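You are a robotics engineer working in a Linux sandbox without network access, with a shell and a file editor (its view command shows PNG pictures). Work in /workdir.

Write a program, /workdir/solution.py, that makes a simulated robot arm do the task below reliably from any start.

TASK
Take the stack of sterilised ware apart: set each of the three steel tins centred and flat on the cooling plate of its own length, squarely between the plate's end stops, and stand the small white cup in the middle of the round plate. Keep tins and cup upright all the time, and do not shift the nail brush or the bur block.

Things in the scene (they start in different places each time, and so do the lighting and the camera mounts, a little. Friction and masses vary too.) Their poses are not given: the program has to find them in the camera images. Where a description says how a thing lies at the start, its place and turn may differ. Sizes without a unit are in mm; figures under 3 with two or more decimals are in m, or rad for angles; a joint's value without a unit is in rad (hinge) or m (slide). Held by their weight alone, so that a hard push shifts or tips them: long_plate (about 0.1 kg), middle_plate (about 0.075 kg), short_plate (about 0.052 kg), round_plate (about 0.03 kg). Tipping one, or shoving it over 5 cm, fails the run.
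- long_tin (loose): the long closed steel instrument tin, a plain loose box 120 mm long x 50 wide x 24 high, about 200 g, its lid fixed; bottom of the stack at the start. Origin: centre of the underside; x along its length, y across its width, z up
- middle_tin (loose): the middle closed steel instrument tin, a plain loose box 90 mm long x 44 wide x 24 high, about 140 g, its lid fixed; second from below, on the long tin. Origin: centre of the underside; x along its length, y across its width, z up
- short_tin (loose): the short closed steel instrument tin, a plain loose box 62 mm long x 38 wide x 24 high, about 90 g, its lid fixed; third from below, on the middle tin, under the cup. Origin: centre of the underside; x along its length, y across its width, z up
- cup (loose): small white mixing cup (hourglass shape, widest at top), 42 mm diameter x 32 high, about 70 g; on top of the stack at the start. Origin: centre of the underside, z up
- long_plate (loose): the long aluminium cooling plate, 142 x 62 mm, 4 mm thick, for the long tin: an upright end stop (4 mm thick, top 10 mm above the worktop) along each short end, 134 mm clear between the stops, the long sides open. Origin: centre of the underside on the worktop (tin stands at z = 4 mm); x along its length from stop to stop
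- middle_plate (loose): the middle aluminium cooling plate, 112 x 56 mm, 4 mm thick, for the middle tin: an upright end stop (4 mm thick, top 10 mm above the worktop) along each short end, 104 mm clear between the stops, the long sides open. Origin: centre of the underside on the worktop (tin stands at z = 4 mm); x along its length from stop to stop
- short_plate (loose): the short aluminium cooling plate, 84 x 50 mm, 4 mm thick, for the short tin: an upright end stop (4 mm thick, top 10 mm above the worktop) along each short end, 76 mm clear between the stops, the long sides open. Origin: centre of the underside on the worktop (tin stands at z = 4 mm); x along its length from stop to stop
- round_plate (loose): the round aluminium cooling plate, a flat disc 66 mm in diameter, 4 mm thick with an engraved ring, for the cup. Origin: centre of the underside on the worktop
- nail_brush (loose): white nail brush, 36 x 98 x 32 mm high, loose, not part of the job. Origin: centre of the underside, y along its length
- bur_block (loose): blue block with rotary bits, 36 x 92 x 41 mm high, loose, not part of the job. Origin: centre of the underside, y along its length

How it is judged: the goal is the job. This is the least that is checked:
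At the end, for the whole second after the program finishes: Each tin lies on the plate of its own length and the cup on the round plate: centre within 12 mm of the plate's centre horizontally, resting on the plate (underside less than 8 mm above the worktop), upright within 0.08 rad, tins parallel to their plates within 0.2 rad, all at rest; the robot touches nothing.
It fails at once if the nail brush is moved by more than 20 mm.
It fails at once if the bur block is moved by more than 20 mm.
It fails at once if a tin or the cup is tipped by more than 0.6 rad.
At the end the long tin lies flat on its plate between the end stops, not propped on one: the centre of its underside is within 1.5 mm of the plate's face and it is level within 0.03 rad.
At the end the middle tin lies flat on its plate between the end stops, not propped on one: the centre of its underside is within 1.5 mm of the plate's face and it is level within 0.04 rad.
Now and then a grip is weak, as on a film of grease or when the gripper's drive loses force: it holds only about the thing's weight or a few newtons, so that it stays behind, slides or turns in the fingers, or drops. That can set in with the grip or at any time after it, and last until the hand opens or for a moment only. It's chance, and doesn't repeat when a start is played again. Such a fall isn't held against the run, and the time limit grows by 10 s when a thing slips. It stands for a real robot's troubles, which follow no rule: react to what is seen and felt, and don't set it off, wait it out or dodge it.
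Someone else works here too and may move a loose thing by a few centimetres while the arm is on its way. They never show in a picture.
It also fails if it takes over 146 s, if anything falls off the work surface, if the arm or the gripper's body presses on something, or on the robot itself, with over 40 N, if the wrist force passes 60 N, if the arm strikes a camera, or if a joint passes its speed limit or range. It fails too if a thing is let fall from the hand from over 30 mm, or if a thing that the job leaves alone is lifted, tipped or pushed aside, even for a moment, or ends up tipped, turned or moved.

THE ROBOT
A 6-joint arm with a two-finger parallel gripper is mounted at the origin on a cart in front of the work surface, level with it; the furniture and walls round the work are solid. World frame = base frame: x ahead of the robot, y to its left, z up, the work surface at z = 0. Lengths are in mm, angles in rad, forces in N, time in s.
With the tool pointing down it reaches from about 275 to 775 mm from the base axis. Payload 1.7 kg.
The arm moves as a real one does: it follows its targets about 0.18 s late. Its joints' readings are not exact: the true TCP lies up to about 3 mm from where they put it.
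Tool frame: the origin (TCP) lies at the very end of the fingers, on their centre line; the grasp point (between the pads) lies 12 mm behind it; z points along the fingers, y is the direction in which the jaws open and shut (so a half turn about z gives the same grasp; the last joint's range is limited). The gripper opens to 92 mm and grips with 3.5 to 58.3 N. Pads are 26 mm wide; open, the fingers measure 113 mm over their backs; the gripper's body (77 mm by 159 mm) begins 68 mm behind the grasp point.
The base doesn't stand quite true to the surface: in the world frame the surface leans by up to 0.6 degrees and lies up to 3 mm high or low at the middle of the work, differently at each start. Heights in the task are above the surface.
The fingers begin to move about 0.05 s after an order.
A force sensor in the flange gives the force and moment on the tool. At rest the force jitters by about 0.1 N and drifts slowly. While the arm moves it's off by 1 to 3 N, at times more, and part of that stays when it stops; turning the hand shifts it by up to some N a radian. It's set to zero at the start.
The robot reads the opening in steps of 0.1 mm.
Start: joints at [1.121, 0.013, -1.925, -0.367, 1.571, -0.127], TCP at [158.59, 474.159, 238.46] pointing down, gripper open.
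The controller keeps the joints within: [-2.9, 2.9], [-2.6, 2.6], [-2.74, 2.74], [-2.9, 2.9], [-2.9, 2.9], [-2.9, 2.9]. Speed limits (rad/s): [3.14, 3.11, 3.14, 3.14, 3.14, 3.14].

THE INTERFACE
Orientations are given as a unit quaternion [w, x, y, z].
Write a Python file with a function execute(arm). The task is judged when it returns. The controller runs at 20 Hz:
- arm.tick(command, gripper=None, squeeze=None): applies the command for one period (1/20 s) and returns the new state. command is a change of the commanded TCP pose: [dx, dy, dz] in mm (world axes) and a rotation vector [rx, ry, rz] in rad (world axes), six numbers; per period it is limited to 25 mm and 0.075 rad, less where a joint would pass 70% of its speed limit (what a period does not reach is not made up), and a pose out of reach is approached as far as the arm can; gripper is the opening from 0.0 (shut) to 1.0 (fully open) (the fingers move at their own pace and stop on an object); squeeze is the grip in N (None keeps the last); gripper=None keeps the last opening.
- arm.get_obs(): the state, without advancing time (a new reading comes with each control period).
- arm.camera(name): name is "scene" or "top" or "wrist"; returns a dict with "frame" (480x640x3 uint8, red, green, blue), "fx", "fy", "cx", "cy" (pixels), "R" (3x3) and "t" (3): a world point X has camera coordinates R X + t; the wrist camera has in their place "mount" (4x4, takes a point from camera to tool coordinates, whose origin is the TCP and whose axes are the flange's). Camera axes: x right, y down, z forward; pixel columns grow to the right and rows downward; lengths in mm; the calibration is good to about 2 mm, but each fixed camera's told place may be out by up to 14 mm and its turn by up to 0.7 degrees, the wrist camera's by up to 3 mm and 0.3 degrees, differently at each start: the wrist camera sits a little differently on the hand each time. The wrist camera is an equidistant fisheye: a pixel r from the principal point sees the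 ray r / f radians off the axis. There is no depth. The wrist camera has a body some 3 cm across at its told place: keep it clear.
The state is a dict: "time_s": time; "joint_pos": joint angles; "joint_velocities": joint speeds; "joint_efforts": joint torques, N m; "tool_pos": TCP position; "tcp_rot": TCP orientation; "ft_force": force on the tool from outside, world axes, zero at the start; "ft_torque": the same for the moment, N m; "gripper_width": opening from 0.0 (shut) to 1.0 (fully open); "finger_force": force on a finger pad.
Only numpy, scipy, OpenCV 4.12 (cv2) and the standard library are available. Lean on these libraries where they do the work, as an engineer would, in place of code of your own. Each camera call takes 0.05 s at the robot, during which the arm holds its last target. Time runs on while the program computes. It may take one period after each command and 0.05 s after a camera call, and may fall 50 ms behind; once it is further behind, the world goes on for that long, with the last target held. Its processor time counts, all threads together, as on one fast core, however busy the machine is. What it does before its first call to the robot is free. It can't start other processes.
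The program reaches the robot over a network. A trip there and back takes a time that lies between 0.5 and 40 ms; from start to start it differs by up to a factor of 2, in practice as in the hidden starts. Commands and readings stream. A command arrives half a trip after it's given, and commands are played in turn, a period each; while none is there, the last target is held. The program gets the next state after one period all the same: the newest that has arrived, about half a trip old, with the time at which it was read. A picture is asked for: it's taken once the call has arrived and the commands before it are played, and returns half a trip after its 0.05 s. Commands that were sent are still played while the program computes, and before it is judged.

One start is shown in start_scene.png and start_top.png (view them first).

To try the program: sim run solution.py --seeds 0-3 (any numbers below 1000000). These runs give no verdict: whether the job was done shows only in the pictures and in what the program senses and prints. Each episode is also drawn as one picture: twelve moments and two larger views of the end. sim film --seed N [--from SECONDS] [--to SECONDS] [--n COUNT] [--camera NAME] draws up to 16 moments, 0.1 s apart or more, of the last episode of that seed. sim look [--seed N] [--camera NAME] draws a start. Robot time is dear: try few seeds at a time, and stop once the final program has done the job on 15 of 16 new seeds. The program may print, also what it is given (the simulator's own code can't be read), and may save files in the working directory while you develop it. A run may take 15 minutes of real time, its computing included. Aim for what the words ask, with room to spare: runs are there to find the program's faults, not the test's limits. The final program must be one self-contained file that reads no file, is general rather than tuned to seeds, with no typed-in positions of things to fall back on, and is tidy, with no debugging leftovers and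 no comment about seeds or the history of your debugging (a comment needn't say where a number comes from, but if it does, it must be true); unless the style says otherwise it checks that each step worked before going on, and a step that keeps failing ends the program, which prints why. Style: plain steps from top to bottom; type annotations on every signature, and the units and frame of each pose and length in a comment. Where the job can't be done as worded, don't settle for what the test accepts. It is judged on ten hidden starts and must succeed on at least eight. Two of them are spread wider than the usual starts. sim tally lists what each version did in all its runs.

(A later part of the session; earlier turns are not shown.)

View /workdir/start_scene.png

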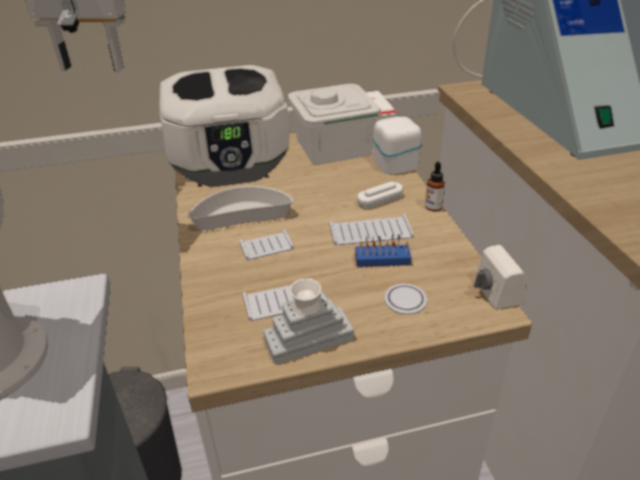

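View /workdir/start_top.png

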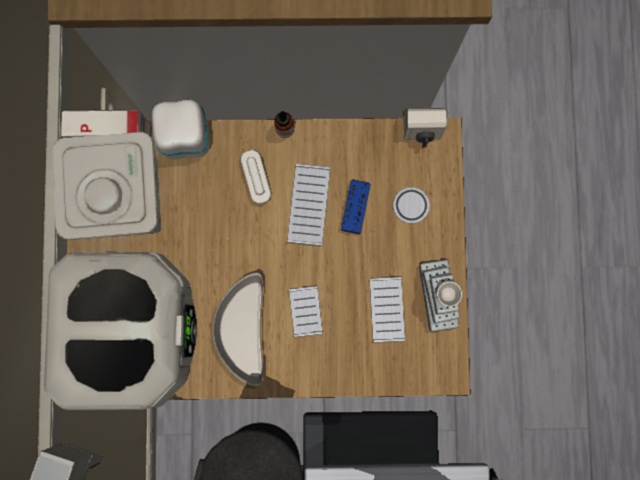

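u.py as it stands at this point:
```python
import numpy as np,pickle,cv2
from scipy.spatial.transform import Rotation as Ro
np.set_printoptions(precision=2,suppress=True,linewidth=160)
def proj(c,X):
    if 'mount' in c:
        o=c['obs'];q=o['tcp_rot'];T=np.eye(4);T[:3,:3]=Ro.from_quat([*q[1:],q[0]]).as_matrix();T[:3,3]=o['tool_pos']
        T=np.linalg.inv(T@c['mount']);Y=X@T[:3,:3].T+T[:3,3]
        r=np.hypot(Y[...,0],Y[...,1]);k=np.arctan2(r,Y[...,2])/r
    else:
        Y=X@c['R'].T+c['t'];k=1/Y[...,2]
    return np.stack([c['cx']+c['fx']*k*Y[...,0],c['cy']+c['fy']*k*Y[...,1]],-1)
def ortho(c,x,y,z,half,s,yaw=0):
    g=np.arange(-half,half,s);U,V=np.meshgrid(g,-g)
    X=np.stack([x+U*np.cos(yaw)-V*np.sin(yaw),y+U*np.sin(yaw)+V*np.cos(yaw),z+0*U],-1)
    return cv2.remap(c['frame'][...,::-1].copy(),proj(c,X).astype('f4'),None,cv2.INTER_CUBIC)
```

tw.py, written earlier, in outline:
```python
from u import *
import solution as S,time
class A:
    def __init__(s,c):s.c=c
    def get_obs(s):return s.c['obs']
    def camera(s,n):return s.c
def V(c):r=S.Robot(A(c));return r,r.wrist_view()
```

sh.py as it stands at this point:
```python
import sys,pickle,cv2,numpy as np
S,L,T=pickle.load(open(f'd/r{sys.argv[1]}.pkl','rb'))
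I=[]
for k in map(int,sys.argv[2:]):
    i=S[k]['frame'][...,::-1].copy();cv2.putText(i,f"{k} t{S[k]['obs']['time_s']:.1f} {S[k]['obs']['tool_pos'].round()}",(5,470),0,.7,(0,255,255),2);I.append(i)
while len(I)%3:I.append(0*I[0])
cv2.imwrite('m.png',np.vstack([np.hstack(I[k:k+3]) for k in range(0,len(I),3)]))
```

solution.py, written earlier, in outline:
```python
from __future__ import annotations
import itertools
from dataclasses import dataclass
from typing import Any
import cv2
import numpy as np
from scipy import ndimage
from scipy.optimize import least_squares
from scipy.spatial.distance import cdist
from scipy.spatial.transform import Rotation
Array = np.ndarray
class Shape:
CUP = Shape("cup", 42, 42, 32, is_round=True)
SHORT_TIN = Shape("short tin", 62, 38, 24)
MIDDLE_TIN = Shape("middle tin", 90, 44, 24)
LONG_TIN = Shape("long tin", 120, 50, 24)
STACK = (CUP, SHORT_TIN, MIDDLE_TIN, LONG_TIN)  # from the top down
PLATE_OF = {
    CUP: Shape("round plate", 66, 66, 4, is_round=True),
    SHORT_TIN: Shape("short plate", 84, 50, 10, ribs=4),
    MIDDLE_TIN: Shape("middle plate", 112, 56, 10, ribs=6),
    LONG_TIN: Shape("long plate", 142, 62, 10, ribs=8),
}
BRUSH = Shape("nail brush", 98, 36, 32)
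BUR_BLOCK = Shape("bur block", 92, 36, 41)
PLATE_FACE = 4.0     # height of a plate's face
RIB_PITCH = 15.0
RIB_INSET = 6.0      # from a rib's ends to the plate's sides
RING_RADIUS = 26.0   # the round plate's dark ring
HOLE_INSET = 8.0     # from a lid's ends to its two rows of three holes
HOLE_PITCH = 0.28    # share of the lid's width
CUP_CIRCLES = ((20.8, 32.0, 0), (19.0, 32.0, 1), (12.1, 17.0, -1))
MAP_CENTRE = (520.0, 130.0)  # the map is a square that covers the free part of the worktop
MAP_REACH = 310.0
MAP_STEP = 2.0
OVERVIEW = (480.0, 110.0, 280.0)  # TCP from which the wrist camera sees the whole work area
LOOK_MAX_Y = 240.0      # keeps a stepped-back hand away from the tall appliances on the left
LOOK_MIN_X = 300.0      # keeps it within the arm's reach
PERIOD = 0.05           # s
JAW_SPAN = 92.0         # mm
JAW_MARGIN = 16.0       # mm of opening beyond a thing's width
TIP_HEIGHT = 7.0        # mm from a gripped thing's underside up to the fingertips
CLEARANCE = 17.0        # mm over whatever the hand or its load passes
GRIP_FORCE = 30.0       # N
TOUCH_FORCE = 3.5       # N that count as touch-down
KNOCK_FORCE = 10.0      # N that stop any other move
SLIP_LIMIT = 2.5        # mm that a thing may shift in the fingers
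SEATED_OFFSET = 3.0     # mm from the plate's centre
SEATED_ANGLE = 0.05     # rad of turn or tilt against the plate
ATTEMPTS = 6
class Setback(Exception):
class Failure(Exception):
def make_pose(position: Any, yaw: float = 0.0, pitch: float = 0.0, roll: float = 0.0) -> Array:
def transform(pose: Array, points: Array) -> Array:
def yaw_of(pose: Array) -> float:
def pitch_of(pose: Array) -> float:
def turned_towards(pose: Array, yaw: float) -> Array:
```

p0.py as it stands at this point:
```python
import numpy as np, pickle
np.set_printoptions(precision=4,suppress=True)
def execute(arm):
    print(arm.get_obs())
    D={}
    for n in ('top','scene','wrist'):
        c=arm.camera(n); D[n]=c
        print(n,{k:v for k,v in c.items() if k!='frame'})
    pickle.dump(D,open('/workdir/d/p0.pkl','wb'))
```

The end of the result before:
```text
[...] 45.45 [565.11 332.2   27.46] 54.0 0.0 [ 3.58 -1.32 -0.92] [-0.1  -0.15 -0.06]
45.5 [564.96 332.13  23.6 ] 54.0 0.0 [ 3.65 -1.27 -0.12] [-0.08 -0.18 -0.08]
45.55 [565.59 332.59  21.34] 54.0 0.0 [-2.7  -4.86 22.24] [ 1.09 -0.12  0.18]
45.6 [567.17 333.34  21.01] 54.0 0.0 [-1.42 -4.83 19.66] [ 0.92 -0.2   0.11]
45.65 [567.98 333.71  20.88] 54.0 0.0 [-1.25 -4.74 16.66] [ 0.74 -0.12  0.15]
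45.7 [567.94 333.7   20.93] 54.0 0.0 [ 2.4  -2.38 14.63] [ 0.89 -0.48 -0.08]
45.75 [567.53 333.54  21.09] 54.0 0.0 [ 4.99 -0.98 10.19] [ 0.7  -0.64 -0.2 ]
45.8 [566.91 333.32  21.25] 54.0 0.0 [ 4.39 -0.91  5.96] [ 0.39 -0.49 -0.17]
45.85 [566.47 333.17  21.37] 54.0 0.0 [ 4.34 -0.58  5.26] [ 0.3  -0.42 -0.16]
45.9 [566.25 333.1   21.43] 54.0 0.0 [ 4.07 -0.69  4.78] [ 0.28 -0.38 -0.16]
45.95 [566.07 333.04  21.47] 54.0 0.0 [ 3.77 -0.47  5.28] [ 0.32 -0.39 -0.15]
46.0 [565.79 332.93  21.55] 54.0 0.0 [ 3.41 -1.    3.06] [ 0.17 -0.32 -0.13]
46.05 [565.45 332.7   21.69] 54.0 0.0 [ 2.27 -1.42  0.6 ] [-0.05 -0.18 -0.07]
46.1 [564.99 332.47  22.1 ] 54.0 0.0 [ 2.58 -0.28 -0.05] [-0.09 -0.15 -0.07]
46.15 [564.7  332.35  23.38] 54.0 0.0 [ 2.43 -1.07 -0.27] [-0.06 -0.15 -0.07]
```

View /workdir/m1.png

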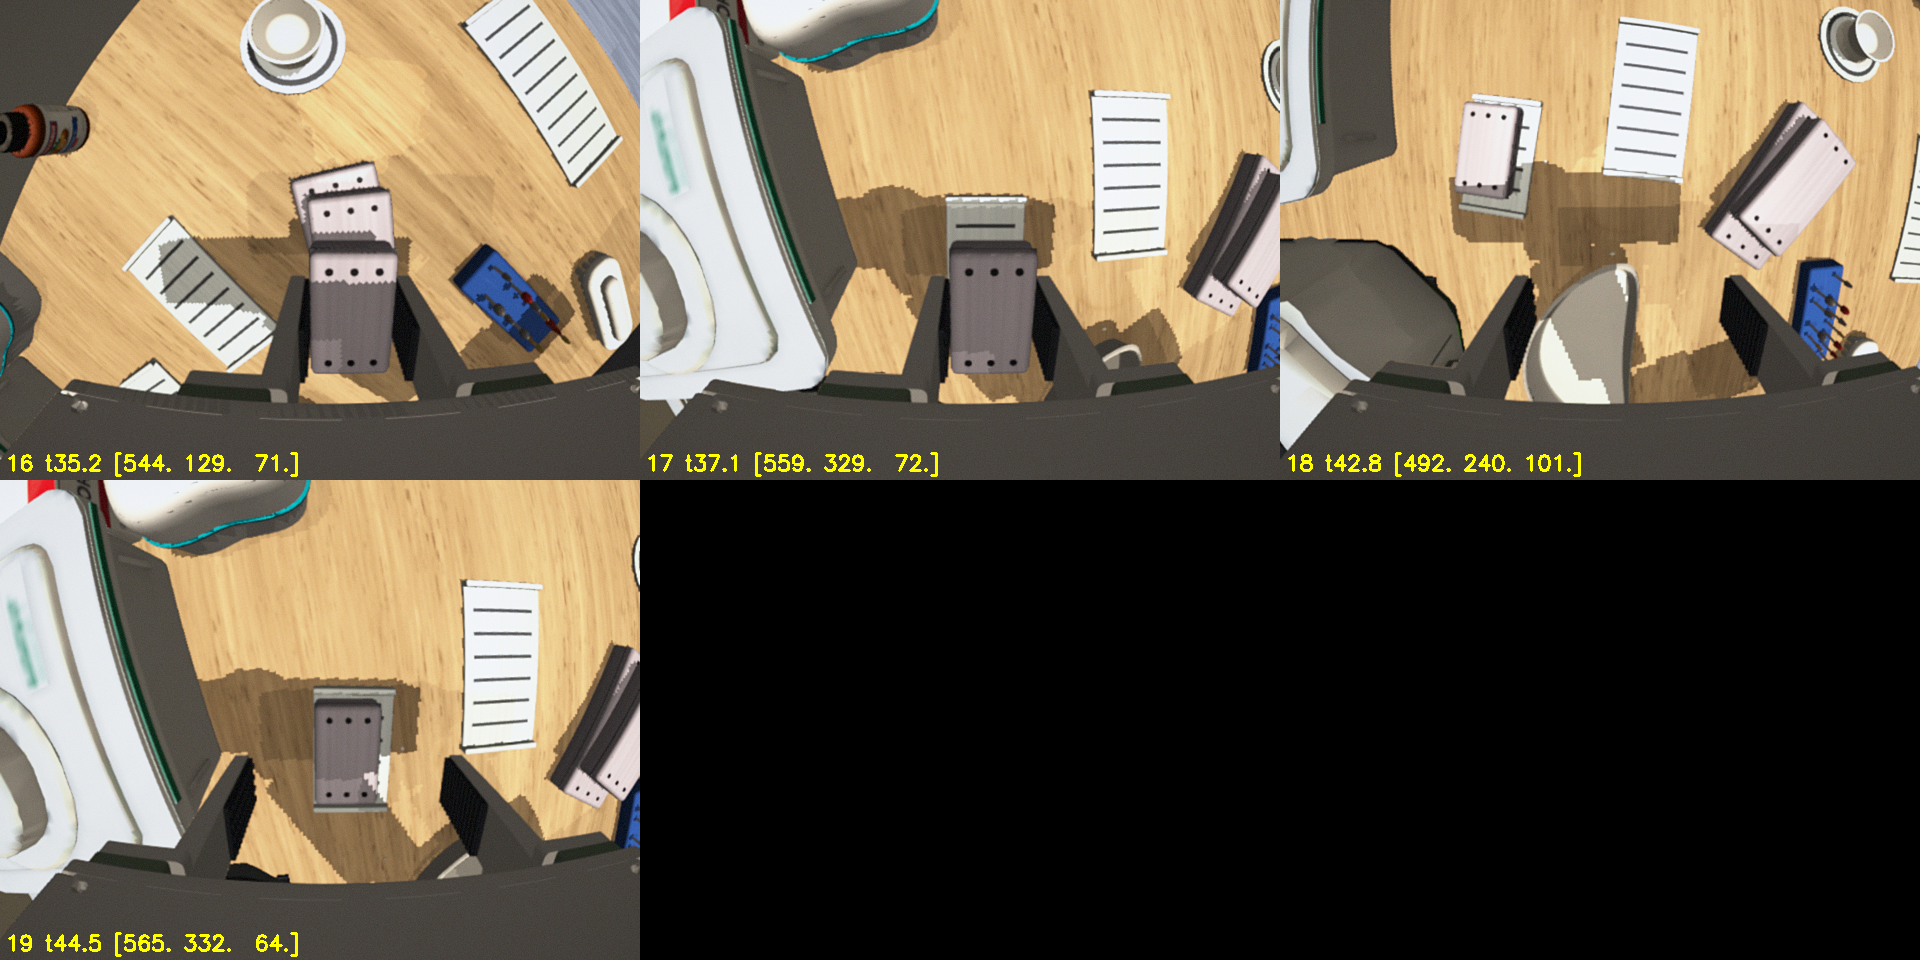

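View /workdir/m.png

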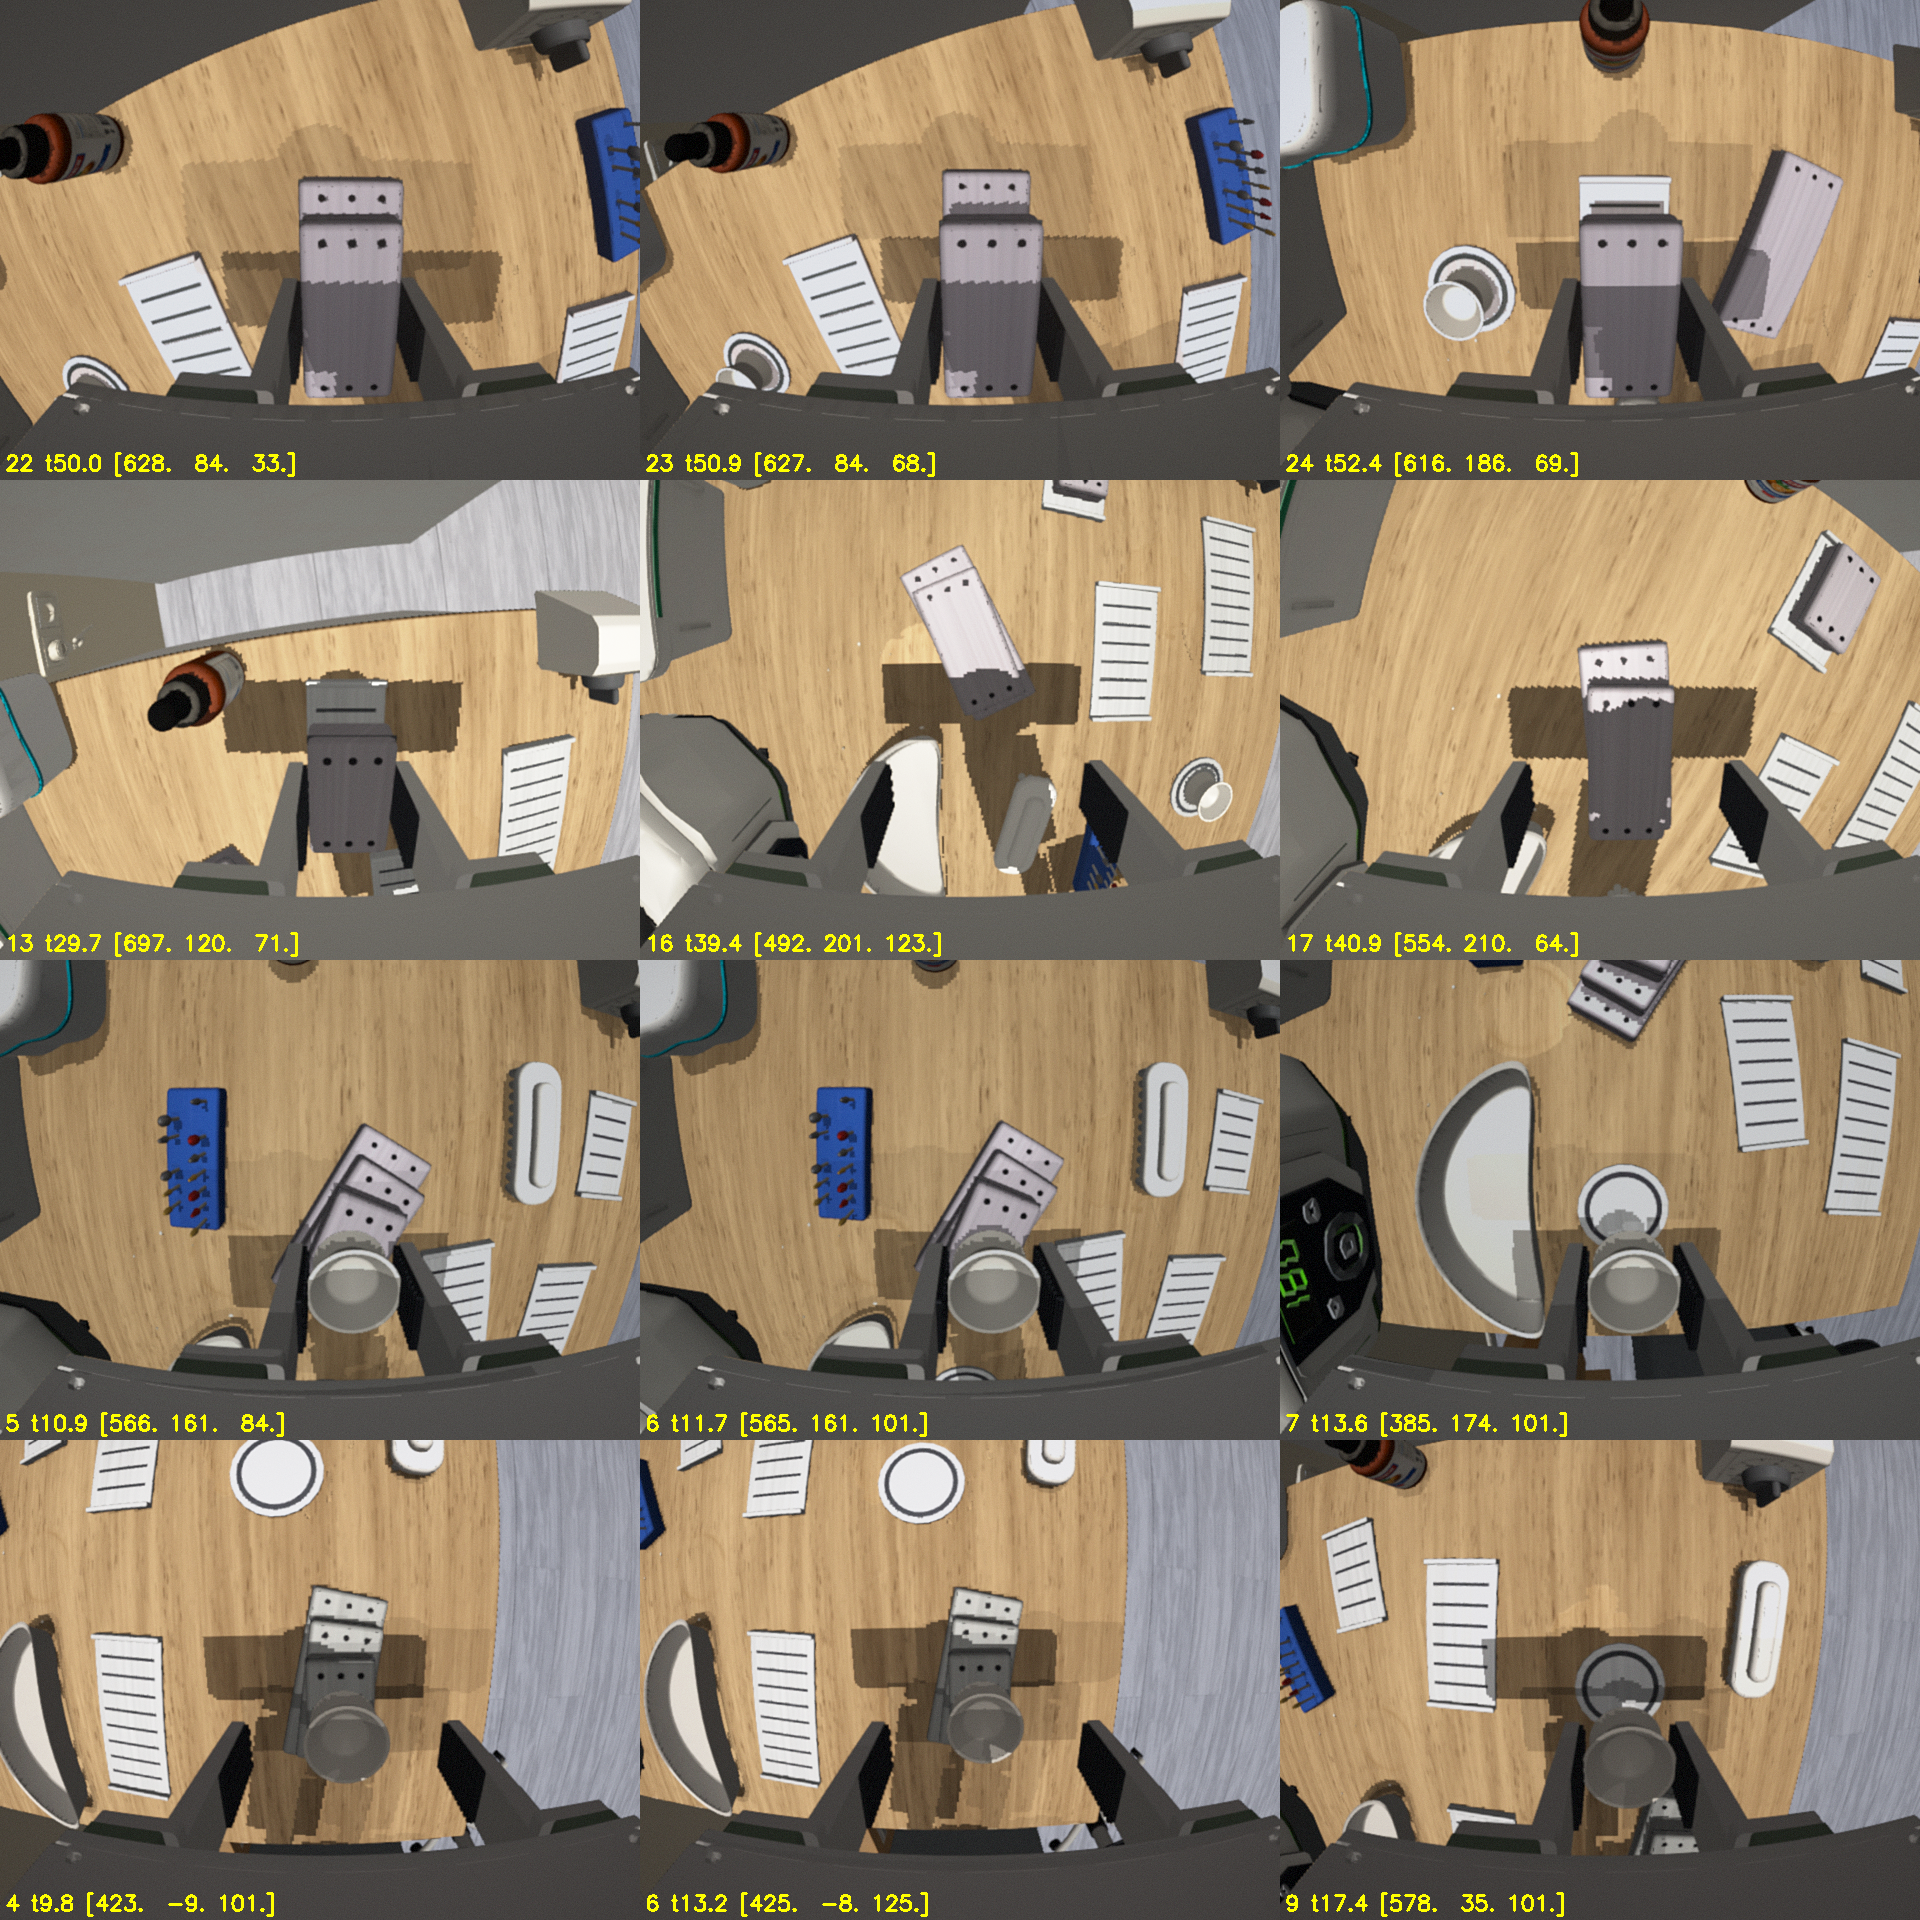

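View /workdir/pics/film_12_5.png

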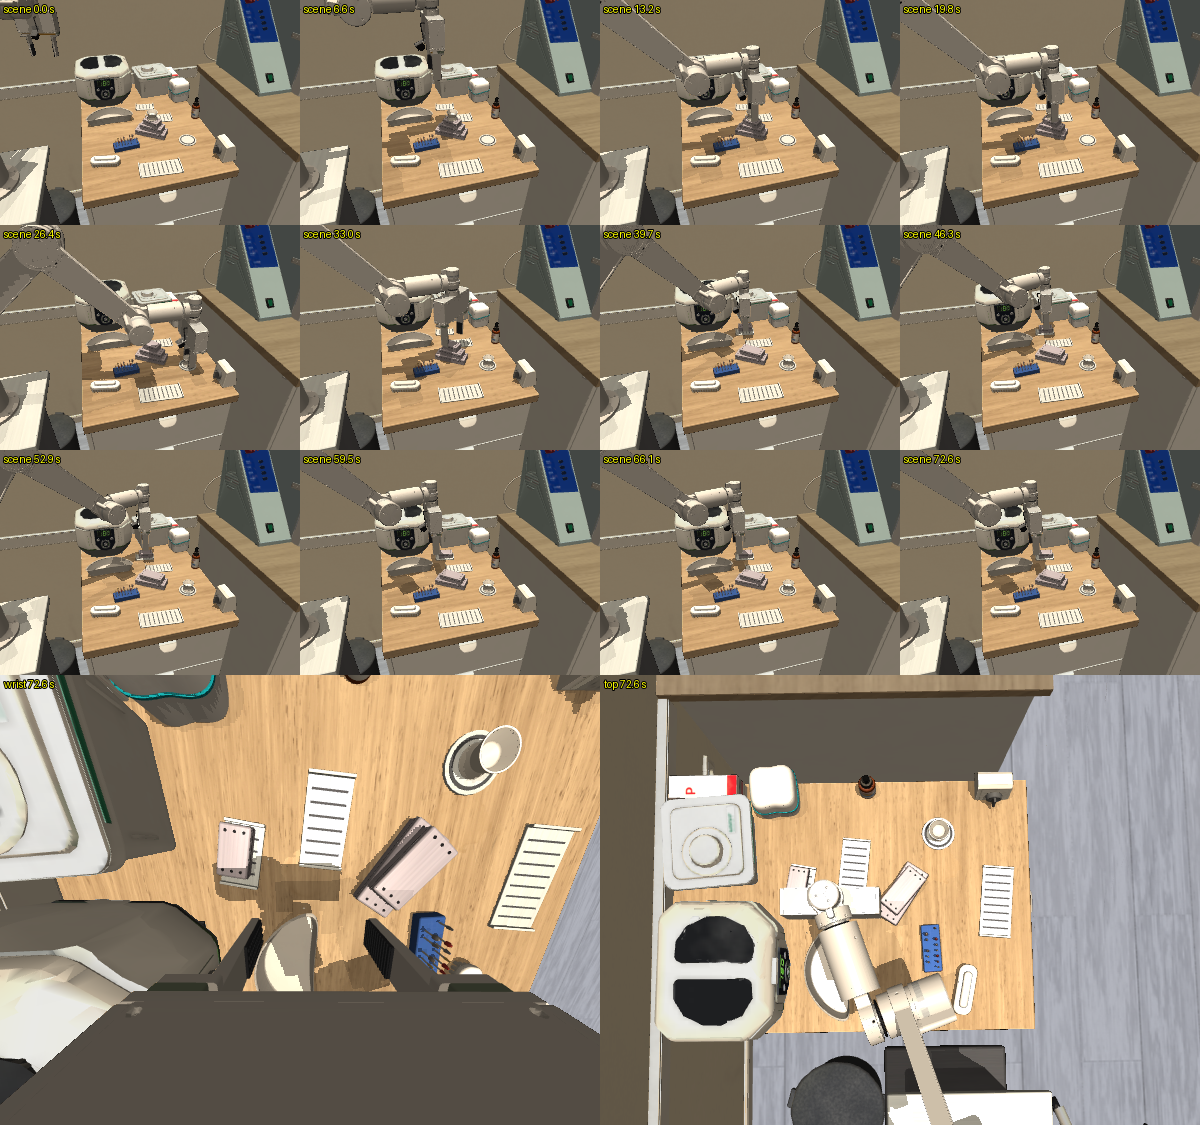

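```bash
cd /workdir; for s in $(seq 148 299); do f=$(sim look --seed $s --camera top | awk '{print $2}'); mv $f tops/$s.png; done
cat > dist.py <<'E'
from u import *
import solution as S,glob
from multiprocessing import Pool
cv2.setNumThreads(1)
c=pickle.load(open('d/p0.pkl','rb'))['top'];T=S.make_pose(c['t']);T[:3,:3]=c['R']
sift=cv2.SIFT_create(contrastThreshold=.02);k0,d0=sift.detectAndCompute(c['frame'][...,::-1].copy(),None)
ms=S.match_shape
def one(f):
    I=cv2.imread(f);k,d=sift.detectAndCompute(I,None)
    m=[a for a,b in cv2.BFMatcher().knnMatch(d,d0,k=2) if a.distance<.8*b.distance]
    A,inl=cv2.estimateAffinePartial2D(np.float32([k[a.queryIdx].pt for a in m]),np.float32([k0[a.trainIdx].pt for a in m]),ransacReprojThreshold=2.5)
    I=cv2.warpAffine(I,A,(640,480));log=[]
    def g(*a):r=ms(*a);log.append(r[1]);return r
    S.match_shape=g
    try:s=S.map_from_above(S.View({**c,'frame':I[...,::-1].copy()},np.linalg.inv(T),False))
    except S.Failure as e:print(f,e);return np.full((5,3),np.nan),np.zeros(7)
    return [(*(s.poses[k][:2,3]+(-6,2)),S.yaw_of(s.poses[k])) for k in [S.LONG_TIN,*S.PLATE_OF.values()]],log
if __name__=='__main__':
    F=sorted(glob.glob('tops/*.png'));r=Pool(4).map(one,F);P=np.array([a for a,b in r]);L=np.array([b for a,b in r]);np.save('d/P.npy',P)
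    print(L.min(0),[F[i] for i in L.argmin(0)]);print(np.nanmin(P,0),np.nanmax(P,0))
    for j,n in enumerate('stack round short middle long'.split()):
        print(n,[(F[i][5:8],*P[i,j].round(1).tolist()) for i in np.argsort(-P[:,j,1])[:16] if P[i,j,1]>285])
    I=ortho(c,526,128,0,330,.7)
    for j,col in enumerate([(0,0,0),(255,0,255),(255,0,0),(0,255,0),(0,0,255)]):
        for x,y,_ in P[:,j]:
            if x==x:cv2.circle(I,(int((x-190)/.7),int((460-y)/.7)),3,col,-1)
    cv2.imwrite('m.png',I)
E
OMP_NUM_THREADS=1 python3 dist.py
python3 - <<'E'
from u import *
def z(k,i,x,y,w=120,h=60):
    S=pickle.load(open(f'd/r{k}.pkl','rb'))[0];return cv2.resize(S[i]['frame'][y:y+h,x:x+w,::-1],None,fx=8,fy=8,interpolation=cv2.INTER_NEAREST)
cv2.imwrite('m1.png',np.vstack([np.hstack([z(14513,22,290,190),z(14513,24,290,200)]),np.hstack([z(13128,16,250,70),z(13128,17,290,175)])]))
E
```

View /workdir/m.png

View /workdir/m1.png

```text
tops/296.png the top camera does not show the bur block
tops/190.png the top camera does not show the bur block
[0. 0. 0. 0. 0. 0. 0.] ['tops/190.png', 'tops/190.png', 'tops/190.png', 'tops/190.png', 'tops/190.png', 'tops/190.png', 'tops/190.png']
[[402.   -76.    -1.57]
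 [392.   -84.     0.  ]
 [388.   -96.    -0.17]
 [394.   -94.    -0.24]
 [390.   -86.    -0.24]] [[694.   350.     1.51]
 [704.   330.     0.  ]
 [714.   344.     0.18]
 [700.   348.     0.18]
 [672.   348.     0.18]]
stack [('292', 600.0, 350.0, 0.1), ('273', 600.0, 340.0, -0.3), ('299', 582.0, 318.0, -0.2), ('184', 588.0, 312.0, 1.4), ('264', 570.0, 308.0, -0.2), ('263', 568.0, 304.0, 0.6), ('127', 616.0, 302.0, -0.9)]
round [('152', 526.0, 330.0, 0.0), ('215', 630.0, 312.0, 0.0), ('217', 634.0, 310.0, 0.0), ('120', 616.0, 310.0, 0.0), ('103', 534.0, 308.0, 0.0), ('183', 542.0, 308.0, 0.0), ('241', 602.0, 296.0, 0.0), ('245', 584.0, 296.0, 0.0), ('187', 558.0, 296.0, 0.0), ('196', 622.0, 296.0, 0.0), ('146', 604.0, 294.0, 0.0)]
short [('237', 626.0, 344.0, -0.1), ('177', 592.0, 340.0, 0.2), ('113', 610.0, 340.0, -0.2), ('252', 576.0, 332.0, -0.1), ('153', 610.0, 332.0, 0.0), ('278', 572.0, 332.0, 0.2), ('219', 592.0, 330.0, -0.2), ('155', 610.0, 326.0, 0.1), ('122', 610.0, 326.0, -0.2), ('143', 598.0, 324.0, -0.2), ('259', 600.0, 322.0, 0.0), ('158', 618.0, 320.0, 0.2), ('129', 572.0, 318.0, -0.1), ('289', 606.0, 314.0, -0.2), ('125', 594.0, 312.0, 0.1), ('163', 594.0, 306.0, -0.2)]
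middle [('297', 580.0, 348.0, -0.2), ('189', 600.0, 348.0, -0.0), ('117', 612.0, 348.0, -0.1), ('107', 606.0, 346.0, -0.1), ('253', 586.0, 338.0, -0.1), ('138', 608.0, 336.0, -0.1), ('246', 608.0, 328.0, -0.1), ('235', 608.0, 326.0, 0.0), ('114', 600.0, 322.0, -0.2), ('262', 616.0, 318.0, 0.1), ('149', 572.0, 312.0, -0.2), ('270', 606.0, 302.0, 0.1), ('258', 562.0, 300.0, -0.2), ('111', 566.0, 298.0, 0.1), ('282', 592.0, 296.0, 0.1), ('150', 600.0, 294.0, 0.0)]
long [('181', 600.0, 348.0, 0.0), ('243', 602.0, 336.0, 0.2), ('248', 590.0, 322.0, 0.1), ('284', 582.0, 314.0, 0.2), ('250', 600.0, 314.0, -0.1), ('265', 592.0, 306.0, 0.1), ('266', 580.0, 296.0, -0.1), ('283', 606.0, 294.0, -0.2), ('203', 586.0, 294.0, -0.1), ('212', 608.0, 292.0, 0.1), ('192', 594.0, 292.0, -0.2), ('228', 584.0, 288.0, -0.1)]
```

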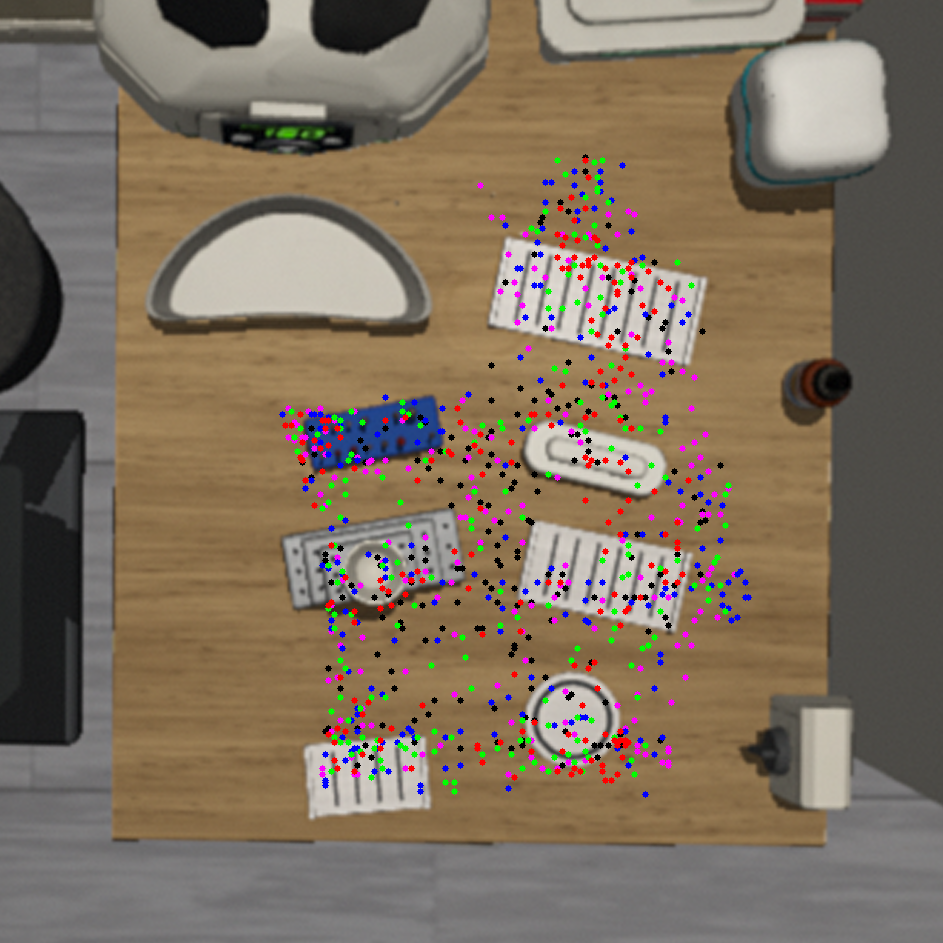

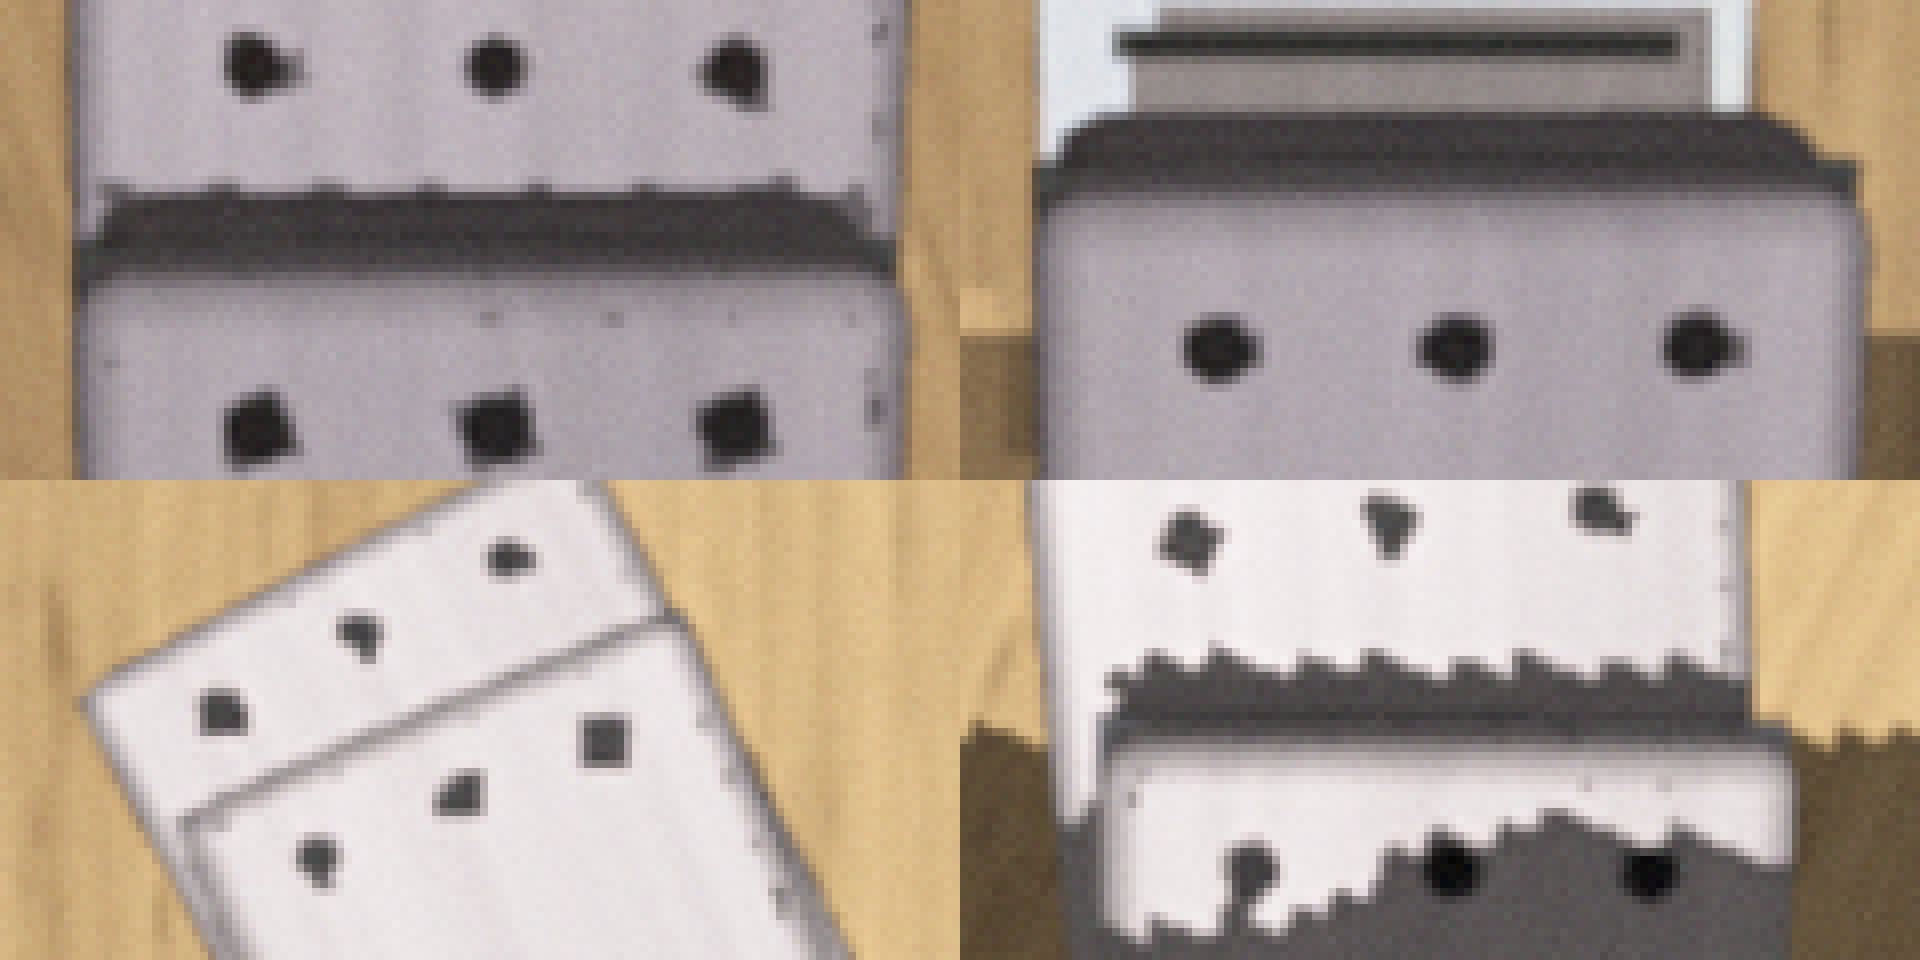

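```bash
cd /workdir; python3 - <<'E'
s=open('solution.py').read()
s+='''
def execute(arm):
    r=Robot(arm);r.move(make_pose(OVERVIEW));r.set_jaws(64)
    r.move(make_pose((600,280,80)))
    for x,y,yaw,roll in [(600,316,0,0),(600,324,0,0),(600,332,0,0),(600,340,0,0),(600,350,0,0),(600,360,0,0),(570,335,-.2,0),(570,335,.2,0),(630,345,-.2,0),(630,345,.2,0),(600,350,0,.1),(600,350,0,.2),(530,330,0,0),(530,330,-1.2,0),(640,310,0,0)]:
        r.move(make_pose((x,y,50),yaw,0,roll),150)
        f=r.force();m=r.state['ft_torque']
        t=r.lower_until_touch(18 if roll else 9,18);r.settle()
        print(x,y,yaw,roll,t,r.pose()[:3,3].round(1),(r.force()-f).round(1),(r.state['ft_torque']-m).round(2))
        r.back_off();r.rise(50)
'''
open('p3.py','w').write(s)
E
sim run p3.py --seeds 3; python3 - <<'E'
from tw import *
import glob
for k in (13128,14143,11268,14513,10526):
    Sh=pickle.load(open(f'd/r{k}.pkl','rb'))[0]
    class B:
        i=0
        def get_obs(s):return Sh[max(s.i-1,0)]['obs']
        def camera(s,n):s.i+=1;return Sh[s.i-1]
    r=S.Robot(B());r.move=r.order_jaws=lambda *a:0
    sc=S.survey(r);print(k,sc.surface,r.camera_shift,[f(sc.poses[p]).round(1).tolist() for p in [S.CUP,*S.PLATE_OF.values()]])
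    v=r.wrist_view();print([(z,f(p)[:2].tolist(),round(s,2)) for z in (40,48,56,64,68,72,76,80) for p,s in [S.match_cup(v,S.at_height(sc.poses[S.CUP],z+sc.surface),50)]])
E
python3 sh.py 11268 2 3 5; python3 -c "
import cv2,numpy as np
cv2.imwrite('m1.png',np.hstack([cv2.imread(f'tops/{k}.png') for k in (190,296,292)]))"
```

View /workdir/m.png

View /workdir/m1.png

```text
seed 3: stopped at 20.05 s: the program stopped with an error, or used up its computing time (20.05 s)
  peaks (forces smoothed over 0.04 s; joint_speed as a share of its limit): {'wrist_N': 22.13, 'joint_speed': 0.25}
  printed:
    Traceback (most recent call last):
      File "/workdir/p3.py", line 872, in execute
        r.back_off();r.rise(50)
                     ~~~~~~^^^^
      File "/workdir/p3.py", line 498, in rise
        self.move(at_height(self.target, z), 200)
        ~~~~~~~~~^^^^^^^^^^^^^^^^^^^^^^^^^^^^^^^^
      File "/workdir/p3.py", line 494, in move
        self.follow(np.array([self.target[:3, 3], goal[:3, 3]]), goal, speed)
        ~~~~~~~~~~~^^^^^^^^^^^^^^^^^^^^^^^^^^^^^^^^^^^^^^^^^^^^^^^^^^^^^^^^^^
      File "/workdir/p3.py", line 486, in follow
        raise Setback("the hand met something")
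    program.Setback: the hand met something
    600 316 0 0 False [599.6 316.    9.1] [-0.1  0.5 -0.1] [0.01 0.01 0.  ]
    600 324 0 0 True [600.7 325.   19.1] [-0.5 -0.4  8. ] [ 0.55 -0.07  0.02]
    600 332 0 0 True [600.9 332.6  19.3] [-1.4 -2.   8.8] [0.43 0.06 0.08]
    600 340 0 0 True [600.8 340.9  28.3] [-13.2  -9.9  14. ] [-0.33  1.62  0.82]
seed 3 drawn, picture: /workdir/pics/film_13_3.png
1 run
13128 -0.216364270587181 2.0409483128629935 [[561.0, 211.1, 71.8, 45.9, -0.0], [432.0, -41.3, -3.8, -0.0, 0.0], [696.0, 120.2, 0.9, -13.3, 0.0], [547.3, 83.4, 0.2, 1.2, -0.0], [604.8, -26.2, -0.6, 3.6, -0.0]]
[(40, [550.0334568417076, 207.55773905465608], 0.46), (48, [551.0334568417076, 205.55773905465608], 0.53), (56, [551.0334568417076, 205.55773905465608], 0.8), (64, [551.5334568417076, 205.55773905465608], 0.87), (68, [552.0334568417076, 206.05773905465608], 0.89), (72, [552.5334568417076, 206.05773905465608], 0.79), (76, [552.5334568417076, 206.05773905465608], 0.5), (80, [556.0334568417076, 206.55773905465608], 0.23)]
14143 -1.7789717497209383 3.130104477988575 [[544.2, 127.6, 70.2, -59.1, -0.0], [664.7, 51.9, -3.6, -0.0, 0.0], [560.5, 328.5, 0.6, -17.9, 0.0], [599.0, 221.3, -0.1, -10.3, 0.0], [525.4, -61.3, -3.5, -8.2, 0.0]]
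[(40, [544.1876636769505, 120.08428796534587], 0.48), (48, [543.1876636769505, 122.58428796534587], 0.5), (56, [542.6876636769505, 123.08428796534587], 0.78), (64, [543.1876636769505, 123.58428796534587], 0.85), (68, [543.6876636769505, 123.08428796534587], 0.8), (72, [544.1876636769505, 123.08428796534587], 0.74), (76, [544.1876636769505, 123.08428796534587], 0.6), (80, [545.1876636769505, 123.58428796534587], 0.25)]
11268 2.9449787810521446 1.0157245534262154 [[434.2, -3.8, 74.9, -17.1, -0.0], [579.0, 34.7, 0.0, 5.6, -0.0], [671.4, 246.1, 4.1, 13.6, -0.0], [619.0, 152.2, 4.4, -8.1, 0.0], [395.7, 161.8, 1.8, -10.1, 0.0]]
[(40, [424.1705153921725, -7.804458463096452], 0.49), (48, [422.6705153921725, -8.804458463096452], 0.75), (56, [423.1705153921725, -8.304458463096452], 0.87), (64, [424.1705153921725, -8.304458463096452], 0.95), (68, [424.6705153921725, -8.304458463096452], 0.93), (72, [425.1705153921725, -8.304458463096452], 0.72), (76, [427.6705153921725, -5.804458463096452], 0.31), (80, [427.6705153921725, -6.304458463096452], 0.39)]
14513 1.2104609771254147 2.0807297787067216 [[629.1, 82.1, 73.2, -31.1, -0.0], [594.2, 293.7, -0.8, 0.0, -0.0], [448.7, 19.5, 2.1, -12.2, 0.0], [615.5, 186.7, 1.4, -0.0, 0.0], [484.3, -73.4, 1.0, -15.8, 0.0]]
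[(40, [630.1244518819911, 76.59363409925815], 0.54), (48, [630.1244518819911, 79.59363409925815], 0.61), (56, [630.1244518819911, 80.09363409925815], 0.85), (64, [630.6244518819911, 80.09363409925815], 0.88), (68, [631.1244518819911, 80.09363409925815], 0.9), (72, [631.1244518819911, 80.09363409925815], 0.87), (76, [631.1244518819911, 80.09363409925815], 0.67), (80, [633.6244518819911, 80.09363409925815], 0.26)]
10526 3.70841944857378 2.89031239378342 [[566.8, 159.9, 75.7, -52.1, -0.0], [382.7, 173.7, -0.0, 14.5, -0.0], [622.2, -52.3, 2.3, -5.9, 0.0], [488.4, 70.1, 6.3, 14.8, -0.0], [451.3, -27.1, 5.1, -4.2, 0.0]]
[(40, [565.7769472027989, 160.92860614241158], 0.45), (48, [563.7769472027989, 160.42860614241158], 0.59), (56, [563.7769472027989, 160.42860614241158], 0.86), (64, [563.7769472027989, 160.42860614241158], 0.85), (68, [564.2769472027989, 160.42860614241158], 0.77), (72, [565.2769472027989, 160.42860614241158], 0.7), (76, [565.7769472027989, 160.42860614241158], 0.63), (80, [565.7769472027989, 160.92860614241158], 0.41)]
```

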